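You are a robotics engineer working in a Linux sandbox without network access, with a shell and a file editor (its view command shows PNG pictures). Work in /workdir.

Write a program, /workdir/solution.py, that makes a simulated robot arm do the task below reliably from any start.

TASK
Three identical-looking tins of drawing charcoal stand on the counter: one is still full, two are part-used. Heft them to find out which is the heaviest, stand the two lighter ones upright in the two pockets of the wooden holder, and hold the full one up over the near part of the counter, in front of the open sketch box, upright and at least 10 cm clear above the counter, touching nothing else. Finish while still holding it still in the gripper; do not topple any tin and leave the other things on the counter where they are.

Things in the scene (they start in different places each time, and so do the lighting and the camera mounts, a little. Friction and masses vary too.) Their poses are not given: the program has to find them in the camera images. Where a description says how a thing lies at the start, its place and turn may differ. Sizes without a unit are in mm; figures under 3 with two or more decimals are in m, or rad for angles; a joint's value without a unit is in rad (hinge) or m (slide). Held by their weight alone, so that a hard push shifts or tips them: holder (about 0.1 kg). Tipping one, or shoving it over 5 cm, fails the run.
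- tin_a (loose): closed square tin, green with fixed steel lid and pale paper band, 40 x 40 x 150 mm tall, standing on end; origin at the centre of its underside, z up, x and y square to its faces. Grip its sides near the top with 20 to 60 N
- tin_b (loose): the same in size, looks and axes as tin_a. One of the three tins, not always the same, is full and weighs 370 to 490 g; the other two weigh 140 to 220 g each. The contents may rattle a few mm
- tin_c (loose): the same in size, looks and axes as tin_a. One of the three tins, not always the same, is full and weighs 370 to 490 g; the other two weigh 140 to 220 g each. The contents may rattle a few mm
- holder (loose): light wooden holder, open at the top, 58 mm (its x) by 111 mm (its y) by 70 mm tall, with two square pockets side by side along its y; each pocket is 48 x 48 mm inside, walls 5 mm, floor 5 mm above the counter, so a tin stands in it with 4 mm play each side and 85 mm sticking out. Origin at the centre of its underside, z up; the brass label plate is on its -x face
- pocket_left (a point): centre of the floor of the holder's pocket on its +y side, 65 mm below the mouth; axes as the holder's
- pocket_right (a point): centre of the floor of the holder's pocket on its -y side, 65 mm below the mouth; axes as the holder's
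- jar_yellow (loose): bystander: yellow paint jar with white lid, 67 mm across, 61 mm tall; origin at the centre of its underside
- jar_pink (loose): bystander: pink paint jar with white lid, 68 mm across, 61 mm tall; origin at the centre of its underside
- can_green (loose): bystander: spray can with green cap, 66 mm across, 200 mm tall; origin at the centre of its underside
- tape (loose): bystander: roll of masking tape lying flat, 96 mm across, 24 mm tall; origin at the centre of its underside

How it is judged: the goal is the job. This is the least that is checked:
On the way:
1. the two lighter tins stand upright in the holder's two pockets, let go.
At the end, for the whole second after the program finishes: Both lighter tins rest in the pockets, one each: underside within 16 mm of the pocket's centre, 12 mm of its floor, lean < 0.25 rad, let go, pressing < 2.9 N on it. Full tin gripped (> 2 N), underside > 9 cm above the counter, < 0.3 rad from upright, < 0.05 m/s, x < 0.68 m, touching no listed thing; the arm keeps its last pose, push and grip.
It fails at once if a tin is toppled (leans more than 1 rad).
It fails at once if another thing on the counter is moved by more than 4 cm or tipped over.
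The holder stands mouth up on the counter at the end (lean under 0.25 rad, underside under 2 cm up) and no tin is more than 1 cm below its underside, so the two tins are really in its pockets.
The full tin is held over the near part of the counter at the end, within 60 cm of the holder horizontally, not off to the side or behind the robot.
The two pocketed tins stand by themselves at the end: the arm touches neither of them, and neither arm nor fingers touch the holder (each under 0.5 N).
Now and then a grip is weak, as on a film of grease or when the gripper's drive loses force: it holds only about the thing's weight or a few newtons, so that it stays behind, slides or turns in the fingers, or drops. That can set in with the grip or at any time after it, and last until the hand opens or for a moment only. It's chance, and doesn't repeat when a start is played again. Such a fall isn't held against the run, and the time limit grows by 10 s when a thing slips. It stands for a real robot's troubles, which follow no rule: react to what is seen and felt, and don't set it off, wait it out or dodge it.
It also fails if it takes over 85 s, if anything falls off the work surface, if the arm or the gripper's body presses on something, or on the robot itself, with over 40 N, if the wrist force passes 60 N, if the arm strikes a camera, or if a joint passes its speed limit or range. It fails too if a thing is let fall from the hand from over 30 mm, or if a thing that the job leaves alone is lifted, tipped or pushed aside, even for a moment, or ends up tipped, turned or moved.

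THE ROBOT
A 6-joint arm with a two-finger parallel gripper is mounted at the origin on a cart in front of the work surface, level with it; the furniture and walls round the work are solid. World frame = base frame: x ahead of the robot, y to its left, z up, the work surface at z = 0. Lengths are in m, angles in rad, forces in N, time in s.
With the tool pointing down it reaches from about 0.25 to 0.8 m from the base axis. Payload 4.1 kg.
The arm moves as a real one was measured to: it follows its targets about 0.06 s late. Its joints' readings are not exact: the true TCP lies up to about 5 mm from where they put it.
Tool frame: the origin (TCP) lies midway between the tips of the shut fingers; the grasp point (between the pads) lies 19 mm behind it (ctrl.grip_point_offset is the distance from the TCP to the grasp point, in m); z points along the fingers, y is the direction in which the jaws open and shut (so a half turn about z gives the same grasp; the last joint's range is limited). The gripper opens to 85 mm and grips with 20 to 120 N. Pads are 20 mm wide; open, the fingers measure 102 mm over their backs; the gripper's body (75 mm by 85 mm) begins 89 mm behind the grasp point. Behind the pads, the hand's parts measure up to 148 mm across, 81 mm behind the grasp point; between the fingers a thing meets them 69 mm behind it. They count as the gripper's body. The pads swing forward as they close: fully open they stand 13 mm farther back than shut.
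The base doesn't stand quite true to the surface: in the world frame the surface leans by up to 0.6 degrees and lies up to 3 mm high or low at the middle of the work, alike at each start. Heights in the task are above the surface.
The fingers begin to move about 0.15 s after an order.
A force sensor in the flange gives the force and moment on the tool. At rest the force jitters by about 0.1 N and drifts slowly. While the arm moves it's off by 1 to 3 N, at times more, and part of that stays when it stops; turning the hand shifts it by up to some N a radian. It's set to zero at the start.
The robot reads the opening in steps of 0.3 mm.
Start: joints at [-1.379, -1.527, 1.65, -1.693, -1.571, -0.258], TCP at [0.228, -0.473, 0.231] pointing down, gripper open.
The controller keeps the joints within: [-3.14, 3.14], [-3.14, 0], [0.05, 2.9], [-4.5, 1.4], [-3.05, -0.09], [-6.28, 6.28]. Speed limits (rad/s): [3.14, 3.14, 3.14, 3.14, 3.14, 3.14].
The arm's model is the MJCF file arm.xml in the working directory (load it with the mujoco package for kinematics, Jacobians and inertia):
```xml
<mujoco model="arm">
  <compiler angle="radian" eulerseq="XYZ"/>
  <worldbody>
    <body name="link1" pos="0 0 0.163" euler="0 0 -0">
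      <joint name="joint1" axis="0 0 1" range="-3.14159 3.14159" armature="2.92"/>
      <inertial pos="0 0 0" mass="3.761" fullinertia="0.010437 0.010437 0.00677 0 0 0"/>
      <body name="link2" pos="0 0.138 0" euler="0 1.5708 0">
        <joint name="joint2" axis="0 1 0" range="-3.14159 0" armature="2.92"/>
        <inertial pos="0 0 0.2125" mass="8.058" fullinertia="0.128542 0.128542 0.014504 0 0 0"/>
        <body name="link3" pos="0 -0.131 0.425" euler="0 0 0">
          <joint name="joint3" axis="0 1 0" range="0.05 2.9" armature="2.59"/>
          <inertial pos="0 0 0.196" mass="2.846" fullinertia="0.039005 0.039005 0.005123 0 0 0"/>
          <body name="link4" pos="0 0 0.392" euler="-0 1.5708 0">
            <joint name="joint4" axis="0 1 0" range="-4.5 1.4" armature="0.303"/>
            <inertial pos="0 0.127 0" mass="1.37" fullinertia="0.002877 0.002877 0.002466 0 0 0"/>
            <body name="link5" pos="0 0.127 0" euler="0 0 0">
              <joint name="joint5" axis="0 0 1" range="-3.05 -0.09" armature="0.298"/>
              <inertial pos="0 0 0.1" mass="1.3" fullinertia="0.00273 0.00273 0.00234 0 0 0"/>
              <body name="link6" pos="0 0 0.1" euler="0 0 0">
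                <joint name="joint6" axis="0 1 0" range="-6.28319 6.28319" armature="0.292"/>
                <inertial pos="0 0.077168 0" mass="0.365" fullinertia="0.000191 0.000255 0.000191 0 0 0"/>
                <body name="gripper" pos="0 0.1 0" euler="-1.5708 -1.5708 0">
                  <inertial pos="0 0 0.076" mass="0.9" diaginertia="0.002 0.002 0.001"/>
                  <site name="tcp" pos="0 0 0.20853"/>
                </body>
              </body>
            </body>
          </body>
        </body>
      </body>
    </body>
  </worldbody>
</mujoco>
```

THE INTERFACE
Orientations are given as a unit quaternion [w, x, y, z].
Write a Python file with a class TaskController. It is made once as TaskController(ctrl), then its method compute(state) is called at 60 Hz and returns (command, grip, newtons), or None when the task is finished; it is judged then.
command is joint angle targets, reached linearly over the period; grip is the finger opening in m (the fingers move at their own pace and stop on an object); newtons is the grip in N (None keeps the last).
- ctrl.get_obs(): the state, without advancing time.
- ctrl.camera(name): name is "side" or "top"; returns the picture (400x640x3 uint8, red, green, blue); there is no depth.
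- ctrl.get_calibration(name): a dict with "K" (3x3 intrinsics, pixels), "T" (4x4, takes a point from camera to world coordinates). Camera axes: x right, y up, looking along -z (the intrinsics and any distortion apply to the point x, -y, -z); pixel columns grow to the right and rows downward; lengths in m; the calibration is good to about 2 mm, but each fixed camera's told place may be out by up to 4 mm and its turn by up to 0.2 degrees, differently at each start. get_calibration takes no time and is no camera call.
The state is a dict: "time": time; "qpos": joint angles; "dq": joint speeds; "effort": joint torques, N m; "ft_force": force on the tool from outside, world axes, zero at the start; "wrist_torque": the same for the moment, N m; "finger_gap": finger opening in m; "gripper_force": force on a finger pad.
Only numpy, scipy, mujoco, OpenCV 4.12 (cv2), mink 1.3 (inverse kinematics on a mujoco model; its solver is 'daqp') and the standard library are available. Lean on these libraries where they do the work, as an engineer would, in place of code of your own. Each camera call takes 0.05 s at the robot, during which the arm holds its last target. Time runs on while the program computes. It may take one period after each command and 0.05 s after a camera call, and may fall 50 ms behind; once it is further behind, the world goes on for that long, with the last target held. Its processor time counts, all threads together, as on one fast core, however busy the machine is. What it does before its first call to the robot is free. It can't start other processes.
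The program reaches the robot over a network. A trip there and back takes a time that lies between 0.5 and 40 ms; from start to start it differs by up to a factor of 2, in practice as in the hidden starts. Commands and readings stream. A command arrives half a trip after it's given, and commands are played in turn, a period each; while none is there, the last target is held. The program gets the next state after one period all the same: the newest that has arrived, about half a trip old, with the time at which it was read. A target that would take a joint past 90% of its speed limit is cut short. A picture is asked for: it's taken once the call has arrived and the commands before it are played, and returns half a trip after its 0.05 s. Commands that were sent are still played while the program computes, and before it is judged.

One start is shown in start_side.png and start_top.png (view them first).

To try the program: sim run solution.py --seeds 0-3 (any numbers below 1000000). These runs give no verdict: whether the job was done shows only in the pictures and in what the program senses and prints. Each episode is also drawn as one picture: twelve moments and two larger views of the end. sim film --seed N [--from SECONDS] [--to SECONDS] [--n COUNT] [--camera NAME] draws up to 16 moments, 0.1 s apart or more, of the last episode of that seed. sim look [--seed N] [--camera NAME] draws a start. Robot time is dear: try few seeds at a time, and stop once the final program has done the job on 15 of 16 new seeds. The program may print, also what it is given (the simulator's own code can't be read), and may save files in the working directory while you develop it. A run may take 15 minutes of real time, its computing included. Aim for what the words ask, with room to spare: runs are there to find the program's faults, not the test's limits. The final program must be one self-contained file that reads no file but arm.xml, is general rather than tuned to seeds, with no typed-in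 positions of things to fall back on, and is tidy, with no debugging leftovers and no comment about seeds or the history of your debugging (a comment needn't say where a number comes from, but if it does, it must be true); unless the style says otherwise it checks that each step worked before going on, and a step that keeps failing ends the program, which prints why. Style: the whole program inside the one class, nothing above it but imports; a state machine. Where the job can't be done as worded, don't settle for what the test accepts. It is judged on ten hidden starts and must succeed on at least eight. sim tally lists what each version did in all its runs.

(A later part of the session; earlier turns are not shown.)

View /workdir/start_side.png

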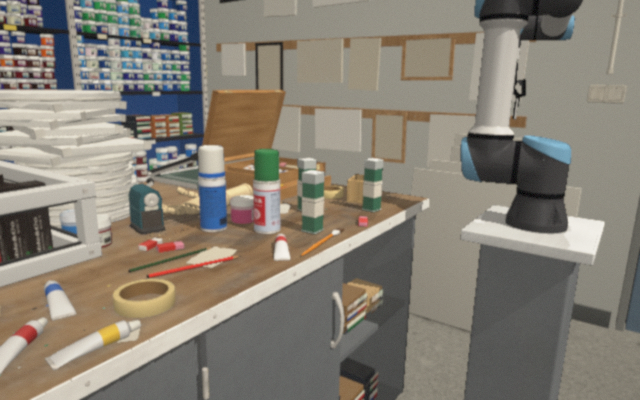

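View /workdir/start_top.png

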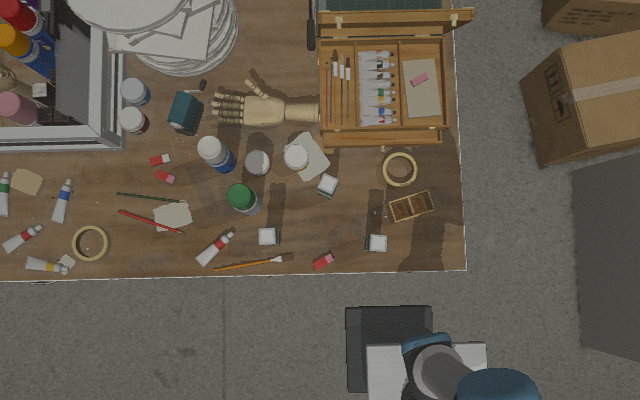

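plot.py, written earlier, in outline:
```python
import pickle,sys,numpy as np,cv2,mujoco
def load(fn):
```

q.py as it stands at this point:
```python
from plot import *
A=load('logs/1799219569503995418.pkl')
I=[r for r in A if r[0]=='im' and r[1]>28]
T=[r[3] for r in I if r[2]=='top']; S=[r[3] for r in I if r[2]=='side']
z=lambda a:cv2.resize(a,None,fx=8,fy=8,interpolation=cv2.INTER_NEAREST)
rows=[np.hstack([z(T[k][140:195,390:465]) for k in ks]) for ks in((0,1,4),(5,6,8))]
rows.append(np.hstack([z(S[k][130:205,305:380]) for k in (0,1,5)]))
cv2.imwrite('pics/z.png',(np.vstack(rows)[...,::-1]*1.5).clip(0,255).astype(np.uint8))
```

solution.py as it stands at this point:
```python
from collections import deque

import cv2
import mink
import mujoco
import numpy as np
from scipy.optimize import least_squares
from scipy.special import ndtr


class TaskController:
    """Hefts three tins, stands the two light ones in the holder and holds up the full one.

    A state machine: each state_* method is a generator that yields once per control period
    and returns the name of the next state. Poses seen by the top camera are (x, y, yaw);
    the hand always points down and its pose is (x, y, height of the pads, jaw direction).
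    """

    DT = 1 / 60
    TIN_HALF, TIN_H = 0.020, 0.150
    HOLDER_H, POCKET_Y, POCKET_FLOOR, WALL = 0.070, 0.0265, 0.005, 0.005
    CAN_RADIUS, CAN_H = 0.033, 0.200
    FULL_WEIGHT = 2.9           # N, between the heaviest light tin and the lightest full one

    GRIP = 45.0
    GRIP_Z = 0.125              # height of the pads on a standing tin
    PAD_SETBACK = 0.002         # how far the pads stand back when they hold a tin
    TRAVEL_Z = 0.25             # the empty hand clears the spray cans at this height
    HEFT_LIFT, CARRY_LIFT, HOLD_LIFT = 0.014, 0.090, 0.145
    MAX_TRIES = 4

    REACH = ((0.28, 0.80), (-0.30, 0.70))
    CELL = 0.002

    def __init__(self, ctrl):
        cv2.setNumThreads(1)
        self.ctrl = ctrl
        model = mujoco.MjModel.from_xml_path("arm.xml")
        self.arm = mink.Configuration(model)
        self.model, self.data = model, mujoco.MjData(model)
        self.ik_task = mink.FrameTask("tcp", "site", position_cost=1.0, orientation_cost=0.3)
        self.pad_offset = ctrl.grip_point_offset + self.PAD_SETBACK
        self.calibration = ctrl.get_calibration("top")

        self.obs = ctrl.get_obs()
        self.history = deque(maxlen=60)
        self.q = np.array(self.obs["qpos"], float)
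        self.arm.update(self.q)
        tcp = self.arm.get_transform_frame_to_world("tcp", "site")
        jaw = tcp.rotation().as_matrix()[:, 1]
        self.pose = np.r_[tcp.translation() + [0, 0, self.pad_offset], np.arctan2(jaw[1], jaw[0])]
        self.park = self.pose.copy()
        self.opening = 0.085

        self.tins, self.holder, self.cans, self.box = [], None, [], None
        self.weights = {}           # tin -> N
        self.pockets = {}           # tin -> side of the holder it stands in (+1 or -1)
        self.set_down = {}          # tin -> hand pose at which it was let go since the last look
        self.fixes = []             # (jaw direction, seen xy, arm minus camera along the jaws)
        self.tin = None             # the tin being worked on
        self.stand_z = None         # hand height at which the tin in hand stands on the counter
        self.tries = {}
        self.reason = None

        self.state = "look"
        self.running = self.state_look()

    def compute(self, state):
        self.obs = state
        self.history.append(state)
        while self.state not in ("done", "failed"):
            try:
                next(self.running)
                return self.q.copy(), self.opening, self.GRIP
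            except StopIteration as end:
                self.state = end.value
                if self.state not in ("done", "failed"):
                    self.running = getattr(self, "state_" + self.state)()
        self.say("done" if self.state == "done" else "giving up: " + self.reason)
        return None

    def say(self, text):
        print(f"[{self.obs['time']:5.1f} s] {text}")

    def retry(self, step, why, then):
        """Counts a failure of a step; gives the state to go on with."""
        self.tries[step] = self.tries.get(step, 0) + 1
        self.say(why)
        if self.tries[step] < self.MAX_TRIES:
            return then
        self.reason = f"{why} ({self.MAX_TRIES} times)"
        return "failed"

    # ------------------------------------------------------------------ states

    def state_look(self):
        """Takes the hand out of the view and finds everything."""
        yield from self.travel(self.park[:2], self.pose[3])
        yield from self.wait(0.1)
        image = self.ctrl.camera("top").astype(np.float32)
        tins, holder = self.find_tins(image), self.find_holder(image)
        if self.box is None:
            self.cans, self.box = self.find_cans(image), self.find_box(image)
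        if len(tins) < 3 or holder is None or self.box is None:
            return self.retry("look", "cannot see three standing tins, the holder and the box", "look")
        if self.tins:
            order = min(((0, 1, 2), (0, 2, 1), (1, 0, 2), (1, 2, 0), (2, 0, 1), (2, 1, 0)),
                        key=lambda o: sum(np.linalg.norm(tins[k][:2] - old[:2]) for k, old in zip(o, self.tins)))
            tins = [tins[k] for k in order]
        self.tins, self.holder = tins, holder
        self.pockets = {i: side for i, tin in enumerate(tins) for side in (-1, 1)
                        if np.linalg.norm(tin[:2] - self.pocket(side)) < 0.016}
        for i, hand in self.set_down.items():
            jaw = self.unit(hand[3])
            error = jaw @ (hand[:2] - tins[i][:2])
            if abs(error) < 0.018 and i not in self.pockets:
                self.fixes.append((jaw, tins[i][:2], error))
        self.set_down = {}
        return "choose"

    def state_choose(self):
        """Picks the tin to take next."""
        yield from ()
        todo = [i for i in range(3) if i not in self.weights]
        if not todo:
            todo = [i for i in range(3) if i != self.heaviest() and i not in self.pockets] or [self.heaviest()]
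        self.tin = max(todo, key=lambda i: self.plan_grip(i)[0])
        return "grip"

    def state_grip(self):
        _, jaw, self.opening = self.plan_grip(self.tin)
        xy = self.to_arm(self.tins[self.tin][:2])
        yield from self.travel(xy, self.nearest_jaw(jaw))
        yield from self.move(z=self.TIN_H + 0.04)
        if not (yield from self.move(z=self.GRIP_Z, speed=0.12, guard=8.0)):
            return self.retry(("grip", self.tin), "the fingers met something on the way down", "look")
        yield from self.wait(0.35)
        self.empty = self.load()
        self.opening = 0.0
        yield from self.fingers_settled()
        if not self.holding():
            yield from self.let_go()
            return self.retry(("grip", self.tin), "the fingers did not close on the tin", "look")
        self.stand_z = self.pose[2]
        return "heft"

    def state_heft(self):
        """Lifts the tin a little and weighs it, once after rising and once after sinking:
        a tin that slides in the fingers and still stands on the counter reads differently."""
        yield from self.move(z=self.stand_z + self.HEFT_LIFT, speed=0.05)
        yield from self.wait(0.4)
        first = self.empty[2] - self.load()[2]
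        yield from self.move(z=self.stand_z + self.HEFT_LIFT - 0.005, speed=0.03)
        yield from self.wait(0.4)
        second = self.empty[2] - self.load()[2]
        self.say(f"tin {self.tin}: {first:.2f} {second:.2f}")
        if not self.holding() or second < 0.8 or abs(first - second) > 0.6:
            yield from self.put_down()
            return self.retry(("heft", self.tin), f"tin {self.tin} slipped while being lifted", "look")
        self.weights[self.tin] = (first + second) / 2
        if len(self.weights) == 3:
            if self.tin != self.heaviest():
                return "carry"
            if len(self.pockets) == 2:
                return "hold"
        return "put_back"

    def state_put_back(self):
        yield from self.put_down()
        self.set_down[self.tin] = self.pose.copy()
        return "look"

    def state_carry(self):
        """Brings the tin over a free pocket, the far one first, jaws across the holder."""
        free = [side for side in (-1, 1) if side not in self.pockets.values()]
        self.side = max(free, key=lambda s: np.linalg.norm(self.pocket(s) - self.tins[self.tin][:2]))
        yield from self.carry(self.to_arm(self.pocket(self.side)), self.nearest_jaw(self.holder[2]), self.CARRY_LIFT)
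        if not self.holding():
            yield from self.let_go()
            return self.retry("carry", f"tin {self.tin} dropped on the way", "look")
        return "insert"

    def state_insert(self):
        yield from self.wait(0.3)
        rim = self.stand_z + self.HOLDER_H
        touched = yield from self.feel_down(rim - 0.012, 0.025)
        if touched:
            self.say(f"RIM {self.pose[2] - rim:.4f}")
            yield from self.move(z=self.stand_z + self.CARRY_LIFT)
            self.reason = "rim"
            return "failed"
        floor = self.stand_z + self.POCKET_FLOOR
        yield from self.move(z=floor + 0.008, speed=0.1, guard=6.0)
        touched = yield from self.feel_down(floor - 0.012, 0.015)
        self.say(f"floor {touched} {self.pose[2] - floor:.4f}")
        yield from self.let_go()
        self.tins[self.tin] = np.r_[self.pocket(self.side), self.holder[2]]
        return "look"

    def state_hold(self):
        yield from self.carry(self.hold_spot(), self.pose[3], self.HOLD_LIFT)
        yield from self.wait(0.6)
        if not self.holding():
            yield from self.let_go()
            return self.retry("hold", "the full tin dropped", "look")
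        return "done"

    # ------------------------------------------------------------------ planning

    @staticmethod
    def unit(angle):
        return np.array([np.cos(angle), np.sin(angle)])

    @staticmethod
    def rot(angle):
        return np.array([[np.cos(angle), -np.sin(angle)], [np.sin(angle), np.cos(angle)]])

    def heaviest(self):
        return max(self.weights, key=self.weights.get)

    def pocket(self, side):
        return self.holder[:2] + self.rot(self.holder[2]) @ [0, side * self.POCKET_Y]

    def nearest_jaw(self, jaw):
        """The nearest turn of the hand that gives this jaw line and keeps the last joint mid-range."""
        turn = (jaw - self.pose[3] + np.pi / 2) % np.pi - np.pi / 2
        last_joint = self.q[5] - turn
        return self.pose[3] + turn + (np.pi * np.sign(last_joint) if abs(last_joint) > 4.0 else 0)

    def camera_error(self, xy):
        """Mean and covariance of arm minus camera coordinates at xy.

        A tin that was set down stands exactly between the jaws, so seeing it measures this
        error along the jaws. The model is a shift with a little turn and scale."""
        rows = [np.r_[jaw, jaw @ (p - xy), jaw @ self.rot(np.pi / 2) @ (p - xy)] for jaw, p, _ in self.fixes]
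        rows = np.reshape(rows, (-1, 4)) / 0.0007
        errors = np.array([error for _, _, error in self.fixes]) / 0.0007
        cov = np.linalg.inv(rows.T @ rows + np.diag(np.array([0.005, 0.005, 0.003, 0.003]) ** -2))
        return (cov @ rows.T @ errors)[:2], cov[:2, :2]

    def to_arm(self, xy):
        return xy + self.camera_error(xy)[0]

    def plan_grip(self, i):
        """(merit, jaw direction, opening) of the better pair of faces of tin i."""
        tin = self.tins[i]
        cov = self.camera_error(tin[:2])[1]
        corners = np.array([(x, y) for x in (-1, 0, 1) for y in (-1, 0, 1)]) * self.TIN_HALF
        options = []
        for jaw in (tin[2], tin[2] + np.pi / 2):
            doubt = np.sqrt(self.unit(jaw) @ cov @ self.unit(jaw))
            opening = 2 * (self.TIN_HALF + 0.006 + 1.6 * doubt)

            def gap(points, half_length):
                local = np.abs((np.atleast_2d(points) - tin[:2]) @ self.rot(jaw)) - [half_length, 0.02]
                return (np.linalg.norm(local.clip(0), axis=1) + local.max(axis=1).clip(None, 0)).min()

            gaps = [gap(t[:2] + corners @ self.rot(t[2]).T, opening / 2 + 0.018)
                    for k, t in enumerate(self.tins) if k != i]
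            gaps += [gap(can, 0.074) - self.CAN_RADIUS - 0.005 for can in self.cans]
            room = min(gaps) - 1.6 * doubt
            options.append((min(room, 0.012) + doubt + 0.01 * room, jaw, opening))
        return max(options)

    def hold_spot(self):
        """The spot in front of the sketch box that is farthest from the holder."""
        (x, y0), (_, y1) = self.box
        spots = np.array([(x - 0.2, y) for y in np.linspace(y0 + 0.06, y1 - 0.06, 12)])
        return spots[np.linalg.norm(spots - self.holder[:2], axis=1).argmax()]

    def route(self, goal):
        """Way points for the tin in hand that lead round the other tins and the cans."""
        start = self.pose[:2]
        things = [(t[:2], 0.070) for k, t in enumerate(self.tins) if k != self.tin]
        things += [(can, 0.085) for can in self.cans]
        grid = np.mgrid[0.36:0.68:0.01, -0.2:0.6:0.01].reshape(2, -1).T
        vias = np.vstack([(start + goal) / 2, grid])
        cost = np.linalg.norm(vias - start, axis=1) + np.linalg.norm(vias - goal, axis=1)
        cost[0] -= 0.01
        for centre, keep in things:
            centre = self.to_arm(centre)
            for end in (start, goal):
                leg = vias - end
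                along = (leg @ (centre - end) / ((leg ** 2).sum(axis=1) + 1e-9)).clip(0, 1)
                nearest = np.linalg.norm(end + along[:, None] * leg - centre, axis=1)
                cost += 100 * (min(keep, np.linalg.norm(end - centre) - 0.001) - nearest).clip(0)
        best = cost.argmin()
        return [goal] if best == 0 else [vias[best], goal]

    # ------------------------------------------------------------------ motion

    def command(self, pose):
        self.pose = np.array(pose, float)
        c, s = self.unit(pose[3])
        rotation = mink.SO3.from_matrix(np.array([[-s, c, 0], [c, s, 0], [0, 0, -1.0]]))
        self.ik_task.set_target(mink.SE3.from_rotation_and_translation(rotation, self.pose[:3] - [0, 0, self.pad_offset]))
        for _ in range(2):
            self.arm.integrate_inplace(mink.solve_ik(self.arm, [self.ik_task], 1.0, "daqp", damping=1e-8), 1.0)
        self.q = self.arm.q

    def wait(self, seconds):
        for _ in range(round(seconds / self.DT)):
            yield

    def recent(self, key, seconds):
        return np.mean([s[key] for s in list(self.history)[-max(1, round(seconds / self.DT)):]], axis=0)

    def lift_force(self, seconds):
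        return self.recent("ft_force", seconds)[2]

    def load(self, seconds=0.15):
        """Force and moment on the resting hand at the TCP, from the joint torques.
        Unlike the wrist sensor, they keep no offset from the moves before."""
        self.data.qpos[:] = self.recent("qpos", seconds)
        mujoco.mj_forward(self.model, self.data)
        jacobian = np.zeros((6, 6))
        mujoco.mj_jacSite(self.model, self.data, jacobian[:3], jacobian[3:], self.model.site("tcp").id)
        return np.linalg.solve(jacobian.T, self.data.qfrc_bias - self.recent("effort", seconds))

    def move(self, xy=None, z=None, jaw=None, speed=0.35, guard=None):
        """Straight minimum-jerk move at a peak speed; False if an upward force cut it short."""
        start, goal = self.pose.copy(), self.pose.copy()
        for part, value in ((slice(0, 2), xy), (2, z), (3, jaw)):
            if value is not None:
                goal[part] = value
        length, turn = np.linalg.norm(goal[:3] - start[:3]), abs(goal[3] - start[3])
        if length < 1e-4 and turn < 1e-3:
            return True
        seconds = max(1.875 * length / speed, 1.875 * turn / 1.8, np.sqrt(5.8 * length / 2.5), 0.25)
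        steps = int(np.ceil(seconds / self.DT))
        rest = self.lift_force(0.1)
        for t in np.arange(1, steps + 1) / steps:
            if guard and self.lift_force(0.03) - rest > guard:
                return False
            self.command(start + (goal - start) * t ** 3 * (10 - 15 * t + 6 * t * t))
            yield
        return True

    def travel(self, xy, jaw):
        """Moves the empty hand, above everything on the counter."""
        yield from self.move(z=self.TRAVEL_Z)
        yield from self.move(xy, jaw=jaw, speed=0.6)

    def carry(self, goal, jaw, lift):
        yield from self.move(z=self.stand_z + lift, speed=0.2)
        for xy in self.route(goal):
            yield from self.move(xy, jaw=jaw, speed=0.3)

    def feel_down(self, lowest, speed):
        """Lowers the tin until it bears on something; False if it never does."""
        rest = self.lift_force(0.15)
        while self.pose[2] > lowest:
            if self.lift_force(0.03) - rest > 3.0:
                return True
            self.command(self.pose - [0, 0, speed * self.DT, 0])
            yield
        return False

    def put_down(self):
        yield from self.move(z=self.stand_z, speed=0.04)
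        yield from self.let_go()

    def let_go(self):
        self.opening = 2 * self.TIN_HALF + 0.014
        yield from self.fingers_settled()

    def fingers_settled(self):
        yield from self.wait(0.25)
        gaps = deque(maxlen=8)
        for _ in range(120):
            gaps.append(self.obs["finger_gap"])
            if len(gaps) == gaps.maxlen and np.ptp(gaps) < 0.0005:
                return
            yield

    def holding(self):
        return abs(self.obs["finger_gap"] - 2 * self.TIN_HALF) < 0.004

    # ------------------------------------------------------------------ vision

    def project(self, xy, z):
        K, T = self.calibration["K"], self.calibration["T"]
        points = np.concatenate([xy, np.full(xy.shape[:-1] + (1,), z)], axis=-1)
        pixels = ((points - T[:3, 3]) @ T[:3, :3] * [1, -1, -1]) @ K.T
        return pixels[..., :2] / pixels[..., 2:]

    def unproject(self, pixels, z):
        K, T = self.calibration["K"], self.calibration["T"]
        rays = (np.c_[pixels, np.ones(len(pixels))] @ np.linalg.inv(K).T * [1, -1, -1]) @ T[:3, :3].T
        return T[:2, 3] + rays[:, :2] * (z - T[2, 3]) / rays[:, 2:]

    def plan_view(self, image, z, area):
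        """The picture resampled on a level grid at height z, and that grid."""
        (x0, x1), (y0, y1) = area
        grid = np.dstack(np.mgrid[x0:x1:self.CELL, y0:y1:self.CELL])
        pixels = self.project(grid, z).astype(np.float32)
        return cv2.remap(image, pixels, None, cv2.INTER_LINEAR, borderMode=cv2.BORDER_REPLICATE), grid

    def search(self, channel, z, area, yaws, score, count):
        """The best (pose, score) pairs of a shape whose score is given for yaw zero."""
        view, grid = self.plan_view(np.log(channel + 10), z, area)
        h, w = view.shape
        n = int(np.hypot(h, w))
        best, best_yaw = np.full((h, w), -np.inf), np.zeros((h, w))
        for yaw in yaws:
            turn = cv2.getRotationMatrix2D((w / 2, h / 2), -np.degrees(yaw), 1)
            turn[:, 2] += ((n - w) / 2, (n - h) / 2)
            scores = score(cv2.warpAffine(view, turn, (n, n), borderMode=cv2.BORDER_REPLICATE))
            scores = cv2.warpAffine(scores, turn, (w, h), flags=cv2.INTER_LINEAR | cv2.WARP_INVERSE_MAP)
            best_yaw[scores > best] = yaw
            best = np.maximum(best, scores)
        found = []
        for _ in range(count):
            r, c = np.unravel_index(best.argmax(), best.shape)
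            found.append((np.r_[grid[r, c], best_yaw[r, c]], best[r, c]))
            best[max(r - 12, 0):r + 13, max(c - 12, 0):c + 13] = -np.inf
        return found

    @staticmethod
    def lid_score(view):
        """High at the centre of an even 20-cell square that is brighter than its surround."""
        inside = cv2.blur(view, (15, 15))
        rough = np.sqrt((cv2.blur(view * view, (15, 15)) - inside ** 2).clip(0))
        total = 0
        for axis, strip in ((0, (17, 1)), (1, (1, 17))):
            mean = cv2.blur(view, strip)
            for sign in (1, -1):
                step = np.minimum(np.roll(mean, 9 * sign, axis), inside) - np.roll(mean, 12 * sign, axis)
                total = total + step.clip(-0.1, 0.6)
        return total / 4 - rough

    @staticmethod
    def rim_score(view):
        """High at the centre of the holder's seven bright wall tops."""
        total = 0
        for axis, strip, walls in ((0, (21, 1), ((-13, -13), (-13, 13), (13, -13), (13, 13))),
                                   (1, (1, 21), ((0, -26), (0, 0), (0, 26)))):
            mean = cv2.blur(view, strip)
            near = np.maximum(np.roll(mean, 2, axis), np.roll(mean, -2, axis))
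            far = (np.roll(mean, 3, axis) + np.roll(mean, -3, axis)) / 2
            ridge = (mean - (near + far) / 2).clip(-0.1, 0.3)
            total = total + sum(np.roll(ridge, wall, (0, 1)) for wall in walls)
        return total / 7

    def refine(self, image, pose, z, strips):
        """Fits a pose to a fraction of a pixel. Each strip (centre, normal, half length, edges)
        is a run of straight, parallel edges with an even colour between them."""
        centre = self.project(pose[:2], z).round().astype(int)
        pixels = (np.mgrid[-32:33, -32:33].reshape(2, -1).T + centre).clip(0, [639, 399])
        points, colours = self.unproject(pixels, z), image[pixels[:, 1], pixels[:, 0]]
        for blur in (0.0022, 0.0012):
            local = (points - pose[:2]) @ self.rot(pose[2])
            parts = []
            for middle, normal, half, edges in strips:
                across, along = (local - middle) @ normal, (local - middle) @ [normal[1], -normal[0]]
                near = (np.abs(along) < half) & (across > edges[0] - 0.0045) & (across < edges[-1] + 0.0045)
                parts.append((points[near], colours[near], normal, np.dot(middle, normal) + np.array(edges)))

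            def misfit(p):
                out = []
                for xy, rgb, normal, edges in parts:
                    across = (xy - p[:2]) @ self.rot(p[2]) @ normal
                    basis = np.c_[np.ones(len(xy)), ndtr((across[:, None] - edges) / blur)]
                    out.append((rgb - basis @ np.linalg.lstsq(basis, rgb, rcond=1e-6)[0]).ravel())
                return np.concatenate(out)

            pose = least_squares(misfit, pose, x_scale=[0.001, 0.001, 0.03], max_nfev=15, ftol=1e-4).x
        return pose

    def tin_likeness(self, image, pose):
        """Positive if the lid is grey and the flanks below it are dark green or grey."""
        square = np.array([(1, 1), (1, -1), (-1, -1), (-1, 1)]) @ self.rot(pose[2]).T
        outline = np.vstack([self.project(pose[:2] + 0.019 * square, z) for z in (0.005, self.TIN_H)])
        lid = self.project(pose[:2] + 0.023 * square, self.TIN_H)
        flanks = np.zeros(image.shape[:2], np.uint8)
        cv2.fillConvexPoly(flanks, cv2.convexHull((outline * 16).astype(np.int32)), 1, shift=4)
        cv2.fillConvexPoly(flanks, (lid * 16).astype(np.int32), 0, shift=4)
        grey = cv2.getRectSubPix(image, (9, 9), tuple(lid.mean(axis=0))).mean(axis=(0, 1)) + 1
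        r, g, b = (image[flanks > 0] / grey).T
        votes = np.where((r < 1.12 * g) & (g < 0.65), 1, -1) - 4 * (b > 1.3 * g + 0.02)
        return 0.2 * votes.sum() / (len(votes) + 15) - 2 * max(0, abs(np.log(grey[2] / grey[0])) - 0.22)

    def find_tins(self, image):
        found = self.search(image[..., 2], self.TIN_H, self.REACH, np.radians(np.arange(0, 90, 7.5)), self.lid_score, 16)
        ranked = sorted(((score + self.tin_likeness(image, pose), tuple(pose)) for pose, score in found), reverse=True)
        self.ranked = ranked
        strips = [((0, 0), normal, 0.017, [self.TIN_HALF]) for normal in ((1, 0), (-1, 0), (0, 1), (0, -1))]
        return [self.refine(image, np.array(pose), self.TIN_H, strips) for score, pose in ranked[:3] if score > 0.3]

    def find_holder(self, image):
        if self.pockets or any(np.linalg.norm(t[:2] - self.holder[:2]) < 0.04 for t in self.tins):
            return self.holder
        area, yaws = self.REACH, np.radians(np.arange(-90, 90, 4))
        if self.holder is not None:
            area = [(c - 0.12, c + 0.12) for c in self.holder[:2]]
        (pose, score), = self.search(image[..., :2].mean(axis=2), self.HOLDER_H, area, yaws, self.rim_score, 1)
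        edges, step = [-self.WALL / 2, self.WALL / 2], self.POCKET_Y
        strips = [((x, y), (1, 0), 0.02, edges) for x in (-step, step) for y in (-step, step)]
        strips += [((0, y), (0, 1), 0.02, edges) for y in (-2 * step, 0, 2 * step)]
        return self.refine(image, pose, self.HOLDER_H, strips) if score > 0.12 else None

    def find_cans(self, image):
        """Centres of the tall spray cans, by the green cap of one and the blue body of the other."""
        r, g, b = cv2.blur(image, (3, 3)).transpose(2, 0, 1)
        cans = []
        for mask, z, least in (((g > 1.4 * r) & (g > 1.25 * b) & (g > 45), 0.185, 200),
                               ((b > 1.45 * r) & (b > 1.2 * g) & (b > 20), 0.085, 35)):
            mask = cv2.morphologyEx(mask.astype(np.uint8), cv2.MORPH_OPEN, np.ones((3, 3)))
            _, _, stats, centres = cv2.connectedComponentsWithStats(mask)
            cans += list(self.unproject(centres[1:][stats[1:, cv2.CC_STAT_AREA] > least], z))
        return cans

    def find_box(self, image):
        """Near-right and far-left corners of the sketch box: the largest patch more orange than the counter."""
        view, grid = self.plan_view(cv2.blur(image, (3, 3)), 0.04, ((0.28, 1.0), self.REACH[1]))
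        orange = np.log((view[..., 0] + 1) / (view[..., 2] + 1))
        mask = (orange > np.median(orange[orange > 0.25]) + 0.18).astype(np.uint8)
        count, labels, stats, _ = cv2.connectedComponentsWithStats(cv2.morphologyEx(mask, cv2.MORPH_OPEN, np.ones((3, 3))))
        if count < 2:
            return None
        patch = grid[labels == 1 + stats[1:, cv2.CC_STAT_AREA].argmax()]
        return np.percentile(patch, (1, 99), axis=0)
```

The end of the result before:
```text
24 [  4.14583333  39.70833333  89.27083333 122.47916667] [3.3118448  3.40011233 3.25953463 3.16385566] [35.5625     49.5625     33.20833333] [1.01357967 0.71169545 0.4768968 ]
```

```bash
cd /workdir; cat > solution.py <<'E'
from collections import deque
from itertools import permutations

import cv2
import mink
import mujoco
import numpy as np
from scipy.optimize import least_squares
from scipy.special import ndtr


class TaskController:
    """Hefts three tins, stands the two light ones in the holder and holds up the full one.

    A state machine: each state_* method is a generator that yields once per control period
    and returns the name of the next state.

        look -> grip -> heft -> put_back -> look
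                             -> carry -> aim -> insert -> look
                             -> hold -> done

    Poses seen by the top camera are (x, y, yaw). The hand always points down; its pose is
    (x, y, height of the pads, direction of the jaws).
    """

    DT = 1 / 60
    TIN_HALF, TIN_H = 0.020, 0.150
    GREEN_BANDS = ((0.003, 0.039), (0.088, 0.122))
    HOLDER_H, DIVIDER_H, WALL = 0.070, 0.060, 0.005
    POCKET_Y, POCKET_FLOOR = 0.0265, 0.005
    CAN_RADIUS = 0.033
    LIGHT, FULL = (1.15, 2.45), (3.3, 5.2)      # N, what a tin can weigh

    GRIP = 50.0
    GRIP_Z = 0.125              # height of the pads on a standing tin
    PAD_SETBACK = 0.002         # how far the pads stand back when they hold a tin
    TRAVEL_Z = 0.25             # the empty hand clears the spray cans at this height
    HEFT_LIFT, CARRY_LIFT, HOLD_LIFT = 0.014, 0.095, 0.140
    MAX_TRIES = 5

    REACH = ((0.28, 0.80), (-0.30, 0.70))
    CELL = 0.002

    def __init__(self, ctrl):
        cv2.setNumThreads(1)
        self.ctrl = ctrl
        self.model = mujoco.MjModel.from_xml_path("arm.xml")
        self.data = mujoco.MjData(self.model)
        self.arm = mink.Configuration(self.model)
        self.ik_task = mink.FrameTask("tcp", "site", position_cost=1.0, orientation_cost=0.3)
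        self.pad_offset = ctrl.grip_point_offset + self.PAD_SETBACK
        self.calibration = ctrl.get_calibration("top")

        self.obs = ctrl.get_obs()
        self.history = deque(maxlen=30)
        self.q = np.array(self.obs["qpos"], float)
        self.arm.update(self.q)
        tcp = self.arm.get_transform_frame_to_world("tcp", "site")
        jaw = tcp.rotation().as_matrix()[:, 1]
        self.pose = np.r_[tcp.translation() + [0, 0, self.pad_offset], np.arctan2(jaw[1], jaw[0])]
        self.park = self.pose[:2].copy()
        self.opening = 0.085

        self.tins, self.holder, self.cans, self.box = [], None, [], None
        self.weights = {}           # tin -> N
        self.pockets = {}           # tin -> side of the holder it stands in, +1 or -1
        self.set_down = None        # hand pose at which the tin was put back, until it is seen again
        self.fixes = []             # (jaw direction, seen xy, arm minus camera along the jaws)
        self.tin = None             # the tin being worked on
        self.side = None            # the pocket it is going to
        self.empty = None           # load on the hand just before it closed
        self.tries = {}

        self.state = "look"
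        self.running = self.state_look()

    def compute(self, state):
        self.obs = state
        self.history.append(state)
        while self.state not in ("done", "failed"):
            try:
                next(self.running)
                return self.q.copy(), self.opening, self.GRIP
            except StopIteration as end:
                self.state = end.value
                if self.state not in ("done", "failed"):
                    self.running = getattr(self, "state_" + self.state)()
        return None

    def say(self, text):
        print(f"[{self.obs['time']:5.1f} s] {text}")

    def retry(self, why, then):
        """Counts a failed step and gives the state to go on with."""
        self.tries[why] = self.tries.get(why, 0) + 1
        if self.tries[why] < self.MAX_TRIES:
            self.say(why)
            return then
        self.say(f"giving up after {self.MAX_TRIES} tries: {why}")
        return "failed"

    # ------------------------------------------------------------------ states

    def state_look(self):
        """Takes the hand out of the view and finds everything."""
        yield from self.travel(self.park, self.pose[3], self.TRAVEL_Z)
        yield from self.wait(0.1)
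        image = self.picture()
        tins = self.find_tins(image)
        if len(tins) < 3:
            return self.retry("cannot see three standing tins", "look")
        if self.tins:
            tins = min(permutations(tins),
                       key=lambda order: sum(np.linalg.norm(a[:2] - b[:2]) for a, b in zip(order, self.tins)))
        self.tins = list(tins)
        if self.box is None:
            self.cans, self.box = self.find_cans(image), self.find_box(image)
        holder = self.find_holder(image)
        if holder is None or self.box is None:
            return self.retry("cannot see the holder and the sketch box", "look")
        self.holder = holder
        self.pockets = {i: side for i, tin in enumerate(tins) for side in (-1, 1)
                        if np.linalg.norm(tin[:2] - self.pocket(side)) < 0.016}
        if self.set_down is not None:
            jaw, seen = self.unit(self.set_down[3]), tins[self.tin][:2]
            error = jaw @ (self.set_down[:2] - seen)
            if abs(error) < 0.018:
                self.fixes.append((jaw, seen, error))
            self.set_down = None
        return "grip"

    def state_grip(self):
        """Takes an unweighed tin, else a light one that is not in a pocket, else the full one."""
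        todo = ([i for i in range(3) if i not in self.weights]
                or [i for i in range(3) if i != self.heaviest() and i not in self.pockets]
                or [self.heaviest()])
        self.tin = max(todo, key=lambda i: self.plan_grip(i)[0])
        _, jaw, self.opening = self.plan_grip(self.tin)
        yield from self.travel(self.to_arm(self.tins[self.tin][:2]), self.nearest_jaw(jaw), self.TIN_H + 0.04)
        if not (yield from self.move(z=self.GRIP_Z, speed=0.13, guard=8.0)):
            return self.retry(f"the fingers met something beside tin {self.tin}", "look")
        yield from self.wait(0.35)
        self.empty = self.load()
        self.opening = 0.0
        yield from self.fingers_settled()
        if not self.holding():
            yield from self.let_go()
            return self.retry(f"the fingers did not close on tin {self.tin}", "look")
        return "heft"

    def state_heft(self):
        """Lifts the tin a little and weighs it, once after rising and once after sinking:
        a tin that slides in the fingers and stays on the counter reads differently each time."""
        readings = []
        for lift in (self.HEFT_LIFT, self.HEFT_LIFT - 0.004):
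            yield from self.move(z=self.GRIP_Z + lift, speed=0.05)
            yield from self.wait(0.35)
            readings.append(self.weight_in_hand())
        weight = np.mean(readings)
        self.say(f"tin {self.tin} weighs {weight:.2f} N")
        if not (self.holding() and np.ptp(readings) < 0.25
                and any(low < weight < high for low, high in (self.LIGHT, self.FULL))):
            yield from self.put_down()
            return self.retry(f"tin {self.tin} slipped while being lifted", "look")
        self.weights[self.tin] = weight
        if len(self.weights) < 3:
            return "put_back"
        if sum(w > self.FULL[0] for w in self.weights.values()) != 1:
            self.weights = {}
            return self.retry("the weights are not those of one full and two part-used tins", "put_back")
        if self.tin != self.heaviest():
            return "carry"
        return "hold" if len(self.pockets) == 2 else "put_back"

    def state_put_back(self):
        yield from self.put_down()
        self.set_down = self.pose.copy()
        return "look"

    def state_carry(self):
        """Brings the tin over a free pocket with the jaws across the holder.
        The pocket farther from the camera is filled first, so that its tin hides nothing."""
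        self.side = -self.near_side() if -self.near_side() not in self.pockets.values() else self.near_side()
        goal = self.to_arm(self.pocket(self.side))
        if not (yield from self.carry(goal, self.nearest_jaw(self.holder[2]), self.CARRY_LIFT)):
            return "dropped"
        return "aim"

    def state_aim(self):
        """Lines the hanging tin up with the pocket, both seen by the same camera."""
        yield from self.wait(0.1)
        pocket = self.pocket(self.side)
        seen = self.find_held_tin(self.picture(), pocket, self.pose[3], self.pose[2] - self.GRIP_Z)
        if not self.holding():
            return "dropped"
        if seen is None:
            self.say("cannot see the tin over the pocket, going by feel")
        else:
            self.say(f"aim {np.round((pocket - seen) @ self.rot(self.holder[2]) * 1000, 1)} match {self.match:.2f}")
            yield from self.move(self.pose[:2] + pocket - seen)
        return "insert"

    def state_insert(self):
        """Lowers the tin by feel. It is let go only once it stands on the pocket's floor."""
        yield from self.wait(0.3)
        hanging = self.load()
        mouth = self.GRIP_Z + self.DIVIDER_H - 0.010
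        if (yield from self.feel_down(mouth, 0.03)) and self.holding():
            step = self.step_off_wall(self.load() - hanging)
            self.say(f"RIM {self.pose[2] - self.GRIP_Z:.4f} {step}")
            yield from self.move(z=max(self.pose[2] + 0.008, self.GRIP_Z + self.HOLDER_H + 0.008), speed=0.08)
            yield from self.move(self.pose[:2] + step)
            return self.retry(f"tin {self.tin} touched a wall of the pocket", "insert")
        floor = self.GRIP_Z + self.POCKET_FLOOR
        yield from self.move(z=floor + 0.007, speed=0.09, guard=4.0)
        standing = yield from self.feel_down(floor - 0.014, 0.015)
        self.say(f"floor {standing} {self.pose[2] - floor:.4f}")
        if not self.holding():
            return "dropped"
        if not standing or self.pose[2] > floor + 0.035:
            yield from self.move(z=self.GRIP_Z + self.CARRY_LIFT, speed=0.1)
            return self.retry(f"tin {self.tin} did not reach the pocket's floor", "aim")
        yield from self.let_go()
        self.tins[self.tin] = np.r_[self.pocket(self.side), self.holder[2]]
        return "look"

    def state_hold(self):
        if not (yield from self.carry(self.hold_spot(), self.pose[3], self.HOLD_LIFT)):
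            return "dropped"
        yield from self.wait(0.5)
        if not self.holding() or abs(self.weight_in_hand() - self.weights[self.tin]) > 0.6:
            return "dropped"
        self.say(f"done: holding tin {self.tin}, {self.weight_in_hand():.2f} N")
        return "done"

    def state_dropped(self):
        self.tins[self.tin] = np.r_[self.pose[:2], self.pose[3]]
        yield from self.let_go()
        return self.retry(f"tin {self.tin} slipped out of the hand", "look")

    # ------------------------------------------------------------------ planning

    @staticmethod
    def unit(angle):
        return np.array([np.cos(angle), np.sin(angle)])

    @staticmethod
    def rot(angle):
        return np.array([[np.cos(angle), -np.sin(angle)], [np.sin(angle), np.cos(angle)]])

    def heaviest(self):
        return max(self.weights, key=self.weights.get)

    def pocket(self, side):
        return self.holder[:2] + self.rot(self.holder[2]) @ [0, side * self.POCKET_Y]

    def near_side(self):
        return min((-1, 1), key=lambda side: np.linalg.norm(self.pocket(side) - self.calibration["T"][:2, 3]))

    def nearest_jaw(self, jaw):
        """The nearest turn of the hand that gives this jaw line and keeps the last joint mid-range."""
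        turn = (jaw - self.pose[3] + np.pi / 2) % np.pi - np.pi / 2
        last_joint = self.q[5] - turn
        return self.pose[3] + turn + (np.pi * np.sign(last_joint) if abs(last_joint) > 3.8 else 0)

    def camera_error(self, xy):
        """Mean and covariance of arm minus camera coordinates at xy.

        A tin that was put back stands midway between the jaws, so seeing it measures this
        error along the jaws. The model is a shift with a little turn and scale."""
        rows = [np.r_[jaw, jaw @ (p - xy), jaw @ self.rot(np.pi / 2) @ (p - xy)] for jaw, p, _ in self.fixes]
        rows = np.reshape(rows, (-1, 4)) / 0.0007
        errors = np.array([error for _, _, error in self.fixes]) / 0.0007
        cov = np.linalg.inv(rows.T @ rows + np.diag(np.array([0.005, 0.005, 0.004, 0.004]) ** -2))
        return (cov @ rows.T @ errors)[:2], cov[:2, :2]

    def to_arm(self, xy):
        return xy + self.camera_error(xy)[0]

    def plan_grip(self, i):
        """(merit, jaw direction, opening) for the better pair of faces of tin i: the one with
        room for the hand and, if both have, the one along which the tin's place is less sure."""
        tin = self.tins[i]
        cov = self.camera_error(tin[:2])[1]
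        outline = np.array([(x, y) for x in (-1, 0, 1) for y in (-1, 0, 1)]) * self.TIN_HALF
        options = []
        for jaw in (tin[2], tin[2] + np.pi / 2):
            doubt = np.sqrt(self.unit(jaw) @ cov @ self.unit(jaw))
            opening = 2 * (self.TIN_HALF + 0.006 + 1.6 * doubt)

            def gap(points, half_length):
                local = np.abs((np.atleast_2d(points) - tin[:2]) @ self.rot(jaw)) - [half_length, 0.02]
                return (np.linalg.norm(local.clip(0), axis=1) + local.max(axis=1).clip(None, 0)).min()

            gaps = [gap(other[:2] + outline @ self.rot(other[2]).T, opening / 2 + 0.018)
                    for k, other in enumerate(self.tins) if k != i]
            gaps += [gap(can, 0.074) - self.CAN_RADIUS - 0.005 for can in self.cans]
            room = min(gaps) - 1.6 * doubt
            options.append((min(room, 0.012) + doubt + 0.01 * room, jaw, opening))
        return max(options)

    def hold_spot(self):
        """The spot in front of the sketch box that is farthest from the holder."""
        (x, y0), (_, y1) = self.box
        spots = np.array([(x - 0.2, y) for y in np.linspace(y0 + 0.06, y1 - 0.06, 12)])
        return spots[np.linalg.norm(spots - self.holder[:2], axis=1).argmax()]

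    def route(self, goal):
        """Way points for the tin in hand that lead round the other tins and the cans."""
        start = self.pose[:2]
        things = [(tin[:2], 0.070) for k, tin in enumerate(self.tins) if k != self.tin]
        things += [(can, 0.085) for can in self.cans]
        vias = np.vstack([(start + goal) / 2, np.mgrid[0.36:0.68:0.01, -0.2:0.6:0.01].reshape(2, -1).T])
        cost = np.linalg.norm(vias - start, axis=1) + np.linalg.norm(vias - goal, axis=1)
        cost[0] -= 0.01
        for centre, keep in things:
            centre = self.to_arm(centre)
            for end in (start, goal):
                leg = vias - end
                along = (leg @ (centre - end) / ((leg ** 2).sum(axis=1) + 1e-9)).clip(0, 1)
                nearest = np.linalg.norm(end + along[:, None] * leg - centre, axis=1)
                cost += 100 * (min(keep, np.linalg.norm(end - centre) - 0.001) - nearest).clip(0)
        best = cost.argmin()
        return [goal] if best == 0 else [vias[best], goal]

    def step_off_wall(self, contact):
        """A small sideways step away from where the tin's underside bears on a wall."""
        force, moment = contact[:3], contact[3:]
        depth = self.pad_offset - self.GRIP_Z
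        spot = np.array([depth * force[0] - moment[1], moment[0] + depth * force[1]]) / max(force[2], 0.5)
        spot = spot @ self.rot(self.holder[2])
        away = -np.sign(spot) * (np.abs(spot) >= 0.85 * np.abs(spot).max())
        return self.rot(self.holder[2]) @ away * 0.004

    # ------------------------------------------------------------------ motion and touch

    def command(self, pose):
        self.pose = np.array(pose, float)
        c, s = self.unit(pose[3])
        rotation = mink.SO3.from_matrix(np.array([[-s, c, 0], [c, s, 0], [0, 0, -1.0]]))
        position = self.pose[:3] - [0, 0, self.pad_offset]
        self.ik_task.set_target(mink.SE3.from_rotation_and_translation(rotation, position))
        for _ in range(2):
            self.arm.integrate_inplace(mink.solve_ik(self.arm, [self.ik_task], 1.0, "daqp", damping=1e-8), 1.0)
        self.q = self.arm.q

    def wait(self, seconds):
        for _ in range(round(seconds / self.DT)):
            yield

    def ticks(self, seconds):
        steps = int(np.ceil(seconds / self.DT))
        return np.arange(1, steps + 1) * seconds / steps

    @staticmethod
    def ease(t):
        """Minimum-jerk step from 0 to 1; its peak slope is 1.875."""
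        t = np.clip(t, 0, 1)
        return t ** 3 * (10 - 15 * t + 6 * t * t)

    def move(self, xy=None, z=None, jaw=None, speed=0.1, guard=None):
        """Straight move at a peak speed. False if cut short, by an upward force above the
        guard or by the tin leaving the hand."""
        start, goal = self.pose.copy(), self.pose.copy()
        for part, value in ((slice(0, 2), xy), (2, z), (3, jaw)):
            if value is not None:
                goal[part] = value
        length, turn = np.linalg.norm(goal[:3] - start[:3]), abs(goal[3] - start[3])
        seconds = max(1.875 * length / speed, 1.875 * turn / 1.8, np.sqrt(5.8 * length / 1.0), 0.25)
        rest, loaded = self.lift_force(0.1), self.opening == 0
        for t in self.ticks(seconds):
            if (guard and self.lift_force(0.03) - rest > guard) or (loaded and not self.holding()):
                return False
            self.command(start + (goal - start) * self.ease(t / seconds))
            yield
        return True

    def travel(self, xy, jaw, z):
        """Moves the empty hand up, round the base above everything on the counter, and down to z."""
        start = np.array([np.hypot(*self.pose[:2]), np.arctan2(self.pose[1], self.pose[0]), self.pose[3]])
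        change = np.array([np.hypot(*xy), np.arctan2(xy[1], xy[0]), jaw]) - start
        z0 = self.pose[2]
        rise, sink = (np.sqrt(5.8 * abs(self.TRAVEL_Z - end) / 2.0) for end in (z0, z))
        swing = 1.875 * max(abs(change[0]) / 0.6, abs(change[1]) / 1.8, abs(change[2] - change[1]) / 2.2)
        swing = max(swing, 0.05)
        seconds = max(0.8 * rise + swing + 0.8 * sink, rise + sink)
        for t in self.ticks(seconds):
            radius, bearing, turn = start + change * self.ease((t - 0.8 * rise) / swing)
            height = (z0 + (self.TRAVEL_Z - z0) * self.ease(t / (rise + 1e-6))
                      + (z - self.TRAVEL_Z) * self.ease(1 - (seconds - t) / (sink + 1e-6)))
            self.command(np.r_[radius * self.unit(bearing), height, turn])
            yield

    def carry(self, goal, jaw, lift):
        """Lifts the tin and takes it to the goal. False if it is lost on the way."""
        yield from self.move(z=self.GRIP_Z + lift, speed=0.2)
        for xy in self.route(goal):
            yield from self.move(xy, jaw=jaw, speed=0.3)
        return self.holding()

    def feel_down(self, lowest, speed):
        """Lowers the tin until it bears on something. False if it never does.
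        The wrist sensor stops the hand, and the joint torques confirm the touch."""
        while self.holding():
            rest = self.lift_force(0.15)
            while self.lift_force(0.04) - rest < 1.8:
                if self.pose[2] <= lowest:
                    return False
                self.command(self.pose - [0, 0, speed * self.DT, 0])
                yield
            yield from self.wait(0.3)
            if self.weight_in_hand() < self.weights[self.tin] - 0.7:
                return True
        return False

    def put_down(self):
        yield from self.move(z=self.GRIP_Z + 0.0005, speed=0.04)
        yield from self.let_go()

    def let_go(self):
        self.opening = 2 * self.TIN_HALF + 0.014
        yield from self.fingers_settled()

    def fingers_settled(self):
        yield from self.wait(0.25)
        gaps = deque(maxlen=8)
        for _ in range(120):
            gaps.append(self.obs["finger_gap"])
            if len(gaps) == gaps.maxlen and np.ptp(gaps) < 0.0005:
                return
            yield

    def holding(self):
        return abs(self.obs["finger_gap"] - 2 * self.TIN_HALF) < 0.004

    def recent(self, key, seconds):
        return np.mean([s[key] for s in list(self.history)[-round(seconds / self.DT):]], axis=0)

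    def lift_force(self, seconds):
        return self.recent("ft_force", seconds)[2]

    def load(self):
        """Force and moment on the resting hand at the TCP, from the joint torques.
        Unlike the wrist sensor, they keep no offset from the moves before."""
        self.data.qpos[:] = self.recent("qpos", 0.12)
        mujoco.mj_forward(self.model, self.data)
        jacobian = np.zeros((6, 6))
        mujoco.mj_jacSite(self.model, self.data, jacobian[:3], jacobian[3:], self.model.site("tcp").id)
        return np.linalg.solve(jacobian.T, self.data.qfrc_bias - self.recent("effort", 0.12))

    def weight_in_hand(self):
        return self.empty[2] - self.load()[2]

    # ------------------------------------------------------------------ vision

    def picture(self):
        return self.ctrl.camera("top").astype(np.float32)

    def project(self, xy, z):
        K, T = self.calibration["K"], self.calibration["T"]
        points = np.concatenate([xy, np.full(xy.shape[:-1] + (1,), z)], axis=-1)
        pixels = ((points - T[:3, 3]) @ T[:3, :3] * [1, -1, -1]) @ K.T
        return pixels[..., :2] / pixels[..., 2:]

    def unproject(self, pixels, z):
        K, T = self.calibration["K"], self.calibration["T"]
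        rays = (np.c_[pixels, np.ones(len(pixels))] @ np.linalg.inv(K).T * [1, -1, -1]) @ T[:3, :3].T
        return T[:2, 3] + rays[:, :2] * (z - T[2, 3]) / rays[:, 2:]

    def plan_view(self, image, z, area, cell=CELL):
        """The picture resampled on a level grid at height z, and that grid."""
        (x0, x1), (y0, y1) = area
        grid = np.dstack(np.mgrid[x0:x1:cell, y0:y1:cell])
        pixels = self.project(grid, z).astype(np.float32)
        return cv2.remap(image, pixels, None, cv2.INTER_LINEAR, borderMode=cv2.BORDER_REPLICATE), grid

    def search(self, channel, z, area, yaws, score):
        """Best score over the yaws, and its (x, y, yaw), for each cell of a plan view.
        The score function looks for the shape at yaw zero."""
        view, grid = self.plan_view(np.log(channel + 10), z, area)
        h, w = view.shape
        n = int(np.hypot(h, w))
        best, best_yaw = np.full((h, w), -np.inf), np.zeros((h, w))
        for yaw in yaws:
            turn = cv2.getRotationMatrix2D((w / 2, h / 2), -np.degrees(yaw), 1)
            turn[:, 2] += ((n - w) / 2, (n - h) / 2)
            scores = score(cv2.warpAffine(view, turn, (n, n), borderMode=cv2.BORDER_REPLICATE))
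            scores = cv2.warpAffine(scores, turn, (w, h), flags=cv2.INTER_LINEAR | cv2.WARP_INVERSE_MAP)
            best_yaw[scores > best] = yaw
            best = np.maximum(best, scores)
        return best, np.dstack([grid, best_yaw])

    @staticmethod
    def lid_score(view):
        """High at the centre of an even 20-cell square that is brighter than its surround."""
        inside = cv2.blur(view, (15, 15))
        rough = np.sqrt((cv2.blur(view * view, (15, 15)) - inside ** 2).clip(0))
        total = 0
        for axis, strip in ((0, (17, 1)), (1, (1, 17))):
            mean = cv2.blur(view, strip)
            for sign in (1, -1):
                step = np.minimum(np.roll(mean, 9 * sign, axis), inside) - np.roll(mean, 12 * sign, axis)
                total = total + step.clip(-0.1, 0.6)
        return total / 4 - rough

    @staticmethod
    def rim_score(view):
        """High at the centre of the holder's seven bright wall tops."""
        total = 0
        for axis, strip, walls in ((0, (21, 1), ((-13, -13), (-13, 13), (13, -13), (13, 13))),
                                   (1, (1, 21), ((0, -26), (0, 0), (0, 26)))):
            mean = cv2.blur(view, strip)
            near = np.maximum(np.roll(mean, 2, axis), np.roll(mean, -2, axis))
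            far = (np.roll(mean, 3, axis) + np.roll(mean, -3, axis)) / 2
            ridge = (mean - (near + far) / 2).clip(-0.1, 0.3)
            total = total + sum(np.roll(ridge, wall, (0, 1)) for wall in walls)
        return total / 7

    def refine(self, image, pose, strips):
        """Fits a pose to a fraction of a pixel. Each strip (middle, height, normal, half length,
        edges) is a run of straight, parallel edges with an even colour between them."""
        centre = self.project(pose[:2], strips[0][1]).round().astype(int)
        pixels = (np.mgrid[-32:33, -32:33].reshape(2, -1).T + centre).clip(0, np.array(image.shape[1::-1]) - 1)
        colours = image[pixels[:, 1], pixels[:, 0]]
        for blur in (0.0022, 0.0012):
            parts = []
            for middle, z, normal, half, edges in strips:
                points = self.unproject(pixels, z)
                local = (points - pose[:2]) @ self.rot(pose[2]) - middle
                across, along = local @ normal, local @ [normal[1], -normal[0]]
                near = (np.abs(along) < half) & (across > edges[0] - 0.0045) & (across < edges[-1] + 0.0045)
                parts.append((points[near], colours[near], normal, np.dot(middle, normal) + np.array(edges)))

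            def misfit(p):
                out = []
                for xy, rgb, normal, edges in parts:
                    across = (xy - p[:2]) @ self.rot(p[2]) @ normal
                    basis = np.c_[np.ones(len(xy)), ndtr((across[:, None] - edges) / blur)]
                    out.append((rgb - basis @ np.linalg.lstsq(basis, rgb, rcond=1e-6)[0]).ravel())
                return np.concatenate(out)

            pose = least_squares(misfit, pose, x_scale=[0.001, 0.001, 0.03], max_nfev=15, ftol=1e-4).x
        return pose

    def corners(self, xy, yaw, half):
        return xy + half * np.array([(1, 1), (1, -1), (-1, -1), (-1, 1)]) @ self.rot(yaw).T

    def tin_likeness(self, image, pose):
        """Positive if the lid is grey and the flanks below it are dark green or grey."""
        body = self.corners(pose[:2], pose[2], self.TIN_HALF - 0.001)
        outline = np.vstack([self.project(body, z) for z in (0.005, self.TIN_H)])
        lid = self.project(self.corners(pose[:2], pose[2], self.TIN_HALF + 0.003), self.TIN_H)
        flanks = np.zeros(image.shape[:2], np.uint8)
        cv2.fillConvexPoly(flanks, cv2.convexHull((outline * 16).astype(np.int32)), 1, shift=4)
        cv2.fillConvexPoly(flanks, (lid * 16).astype(np.int32), 0, shift=4)
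        grey = cv2.getRectSubPix(image, (9, 9), tuple(lid.mean(axis=0))).mean(axis=(0, 1)) + 1
        r, g, b = (image[flanks > 0] / grey).T
        votes = np.where((r < 1.12 * g) & (g < 0.65), 1, -1) - 4 * (b > 1.3 * g + 0.02)
        return 0.2 * votes.sum() / (len(votes) + 15) - 2 * max(0, abs(np.log(grey[2] / grey[0])) - 0.22)

    def find_tins(self, image):
        """Poses of up to three standing tins, by their lids."""
        scores, poses = self.search(image[..., 2], self.TIN_H, self.REACH,
                                    np.radians(np.arange(0, 90, 7.5)), self.lid_score)
        found = []
        for _ in range(16):
            r, c = np.unravel_index(scores.argmax(), scores.shape)
            score = scores[r, c] + self.tin_likeness(image, poses[r, c])
            if all(np.linalg.norm(poses[r, c, :2] - can) > 0.06 for can in self.cans):
                found.append((score, poses[r, c]))
            scores[max(r - 12, 0):r + 13, max(c - 12, 0):c + 13] = -np.inf
        found.sort(key=lambda item: -item[0])
        self.ranked = found
        strips = [((0, 0), self.TIN_H, normal, 0.017, [self.TIN_HALF]) for normal in ((1, 0), (-1, 0), (0, 1), (0, -1))]
        return [self.refine(image, pose, strips) for score, pose in found[:3] if score > 0.3]

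    def find_holder(self, image):
        """Pose of the holder, by the wall tops that no tin hides."""
        sides, area, yaws = [-1, 1], self.REACH, np.radians(np.arange(-90, 90, 4))
        if self.holder is not None:
            sides = [side for side in sides if all(np.linalg.norm(tin[:2] - self.pocket(side)) > 0.025 for tin in self.tins)]
            if self.near_side() not in sides:
                return self.holder
            area = [(c - 0.1, c + 0.1) for c in self.holder[:2]]
            yaws = self.holder[2] + np.radians(np.arange(-20, 21, 4))
        scores, poses = self.search(image[..., :2].mean(axis=2), self.HOLDER_H, area, yaws, self.rim_score)
        if len(sides) < 2:
            scores[np.linalg.norm(poses[..., :2] - self.holder[:2], axis=2) > 0.025] = -np.inf
        if scores.max() < 0.055 * len(sides):
            return None
        edges, step = [-self.WALL / 2, self.WALL / 2], self.POCKET_Y
        strips = [((x, side * step), self.HOLDER_H, (1, 0), 0.02, edges) for x in (-step, step) for side in sides]
        strips += [((0, 2 * side * step), self.HOLDER_H, (0, 1), 0.02, edges) for side in sides]
        if len(sides) == 2:
            strips.append(((0, 0), self.DIVIDER_H, (0, 1), 0.02, edges))
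        return self.refine(image, poses[np.unravel_index(scores.argmax(), scores.shape)], strips)

    def find_held_tin(self, image, guess, yaw, z):
        """Centre of the hanging tin whose underside is at height z, by the green bands on its
        flanks; None if they are not seen. The upper band counts less, as the hand may hide it."""
        cell, margin = 0.0005, 24
        green = ((image[..., 1] - image[..., 0]) / (image[..., 1] + image[..., 0] + 10) / 0.2).clip(0, 1)
        view, grid = self.plan_view(green, z, [(c - 0.07, c + 0.07) for c in guess], cell)
        body = self.corners(guess, yaw, self.TIN_HALF - 0.0005)
        template = np.zeros_like(view)
        for (low, high), value in zip(self.GREEN_BANDS, (1.0, 0.7)):
            for heights, fill in (((low, high), value), ((high, self.TIN_H), 0.0)):
                outline = np.vstack([self.unproject(self.project(body, z + h), z) for h in heights])
                cells = ((outline - grid[0, 0]) / cell)[:, ::-1]
                cv2.fillConvexPoly(template, cv2.convexHull((cells * 16).astype(np.int32)), fill, shift=4)
        match = cv2.matchTemplate(view, template[margin:-margin, margin:-margin], cv2.TM_CCOEFF_NORMED)
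        shift = np.array(np.unravel_index(match.argmax(), match.shape)) - margin
        self.match = match.max()
        return guess + shift * cell if match.max() > 0.5 and np.abs(shift).max() < margin else None

    def find_cans(self, image):
        """Centres of the tall spray cans, by the green cap of one and the blue body of the other."""
        r, g, b = cv2.blur(image, (3, 3)).transpose(2, 0, 1)
        cans = []
        for mask, z, least in (((g > 1.4 * r) & (g > 1.25 * b) & (g > 45), 0.185, 200),
                               ((b > 1.45 * r) & (b > 1.2 * g) & (b > 20), 0.085, 35)):
            mask = cv2.morphologyEx(mask.astype(np.uint8), cv2.MORPH_OPEN, np.ones((3, 3)))
            _, _, stats, centres = cv2.connectedComponentsWithStats(mask)
            cans += list(self.unproject(centres[1:][stats[1:, cv2.CC_STAT_AREA] > least], z))
        return cans

    def find_box(self, image):
        """Near-right and far-left corners of the sketch box, the largest patch more orange than the counter."""
        view, grid = self.plan_view(cv2.blur(image, (3, 3)), 0.04, ((self.REACH[0][0], 1.0), self.REACH[1]))
        orange = np.log((view[..., 0] + 1) / (view[..., 2] + 1))
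        mask = (orange > np.median(orange[orange > 0.25]) + 0.18).astype(np.uint8)
        mask = cv2.morphologyEx(mask, cv2.MORPH_OPEN, np.ones((3, 3)))
        count, labels, stats, _ = cv2.connectedComponentsWithStats(mask)
        if count < 2:
            return None
        return np.percentile(grid[labels == 1 + stats[1:, cv2.CC_STAT_AREA].argmax()], (1, 99), axis=0)
E
cat > q.py <<'E'
from plot import *
from solution import TaskController
np.set_printoptions(precision=2,suppress=True)
A=load('logs/1799219569503995418.pkl')
class C:
    grip_point_offset=0.0188
    def get_calibration(s,n): return A[0][1][n]
    def get_obs(s): return A[1][1]
t=TaskController(C())
I=[r for r in A if r[0]=='im' and r[2]=='top']; L=[r for r in A if r[0]=='t']
t.holder=t.find_holder(I[0][3].astype(np.float32)); print(t.holder*[1e3,1e3,57.3])
for r in I[3:]:
    p=[l for l in L if l[1]['time']==r[1]][0][3]; k=t.pocket(-1)
    s=t.find_held_tin(r[3].astype(np.float32),p[:2]-[.003,-.002],p[3],p[2]-.125)
    print(round(p[2]-.125,3),t.match,(s-k)@t.rot(t.holder[2])*1e3,(s-p[:2])@t.rot(t.holder[2])*1e3)
E
python q.py
```

```text
[571.46   3.46  20.52]
0.09 0.77158445 [0.85 4.06] [-1.35  6.38]
0.057 0.74513775 [0.85 4.06] [-1.35  6.38]
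0.085 0.75502056 [ 1.51 12.35] [-0.71  6.67]
0.057 0.7240408 [ 0.22 11.77] [-1.99  6.08]
0.085 0.7580813 [ 0.84 -3.94] [-1.35  6.38]
0.04 0.7396175 [ 0.55 -3.3 ] [-1.64  7.02]
0.085 0.7134835 [8.38 4.23] [-1.82  6.55]
0.067 0.7369778 [9.32 3.88] [-0.88  6.2 ]
0.085 0.72420996 [-7.62  4.25] [-1.82  6.55]
0.067 0.7740179 [-6.68  3.9 ] [-0.88  6.2 ]
0.085 0.73869485 [ 8.39 12.23] [-1.82  6.55]
0.067 0.75555897 [ 9.33 11.88] [-0.88  6.2 ]
0.085 0.7549912 [1.03 4.53] [-1.17  6.85]
0.057 0.72960806 [0.85 4.06] [-1.35  6.38]
```

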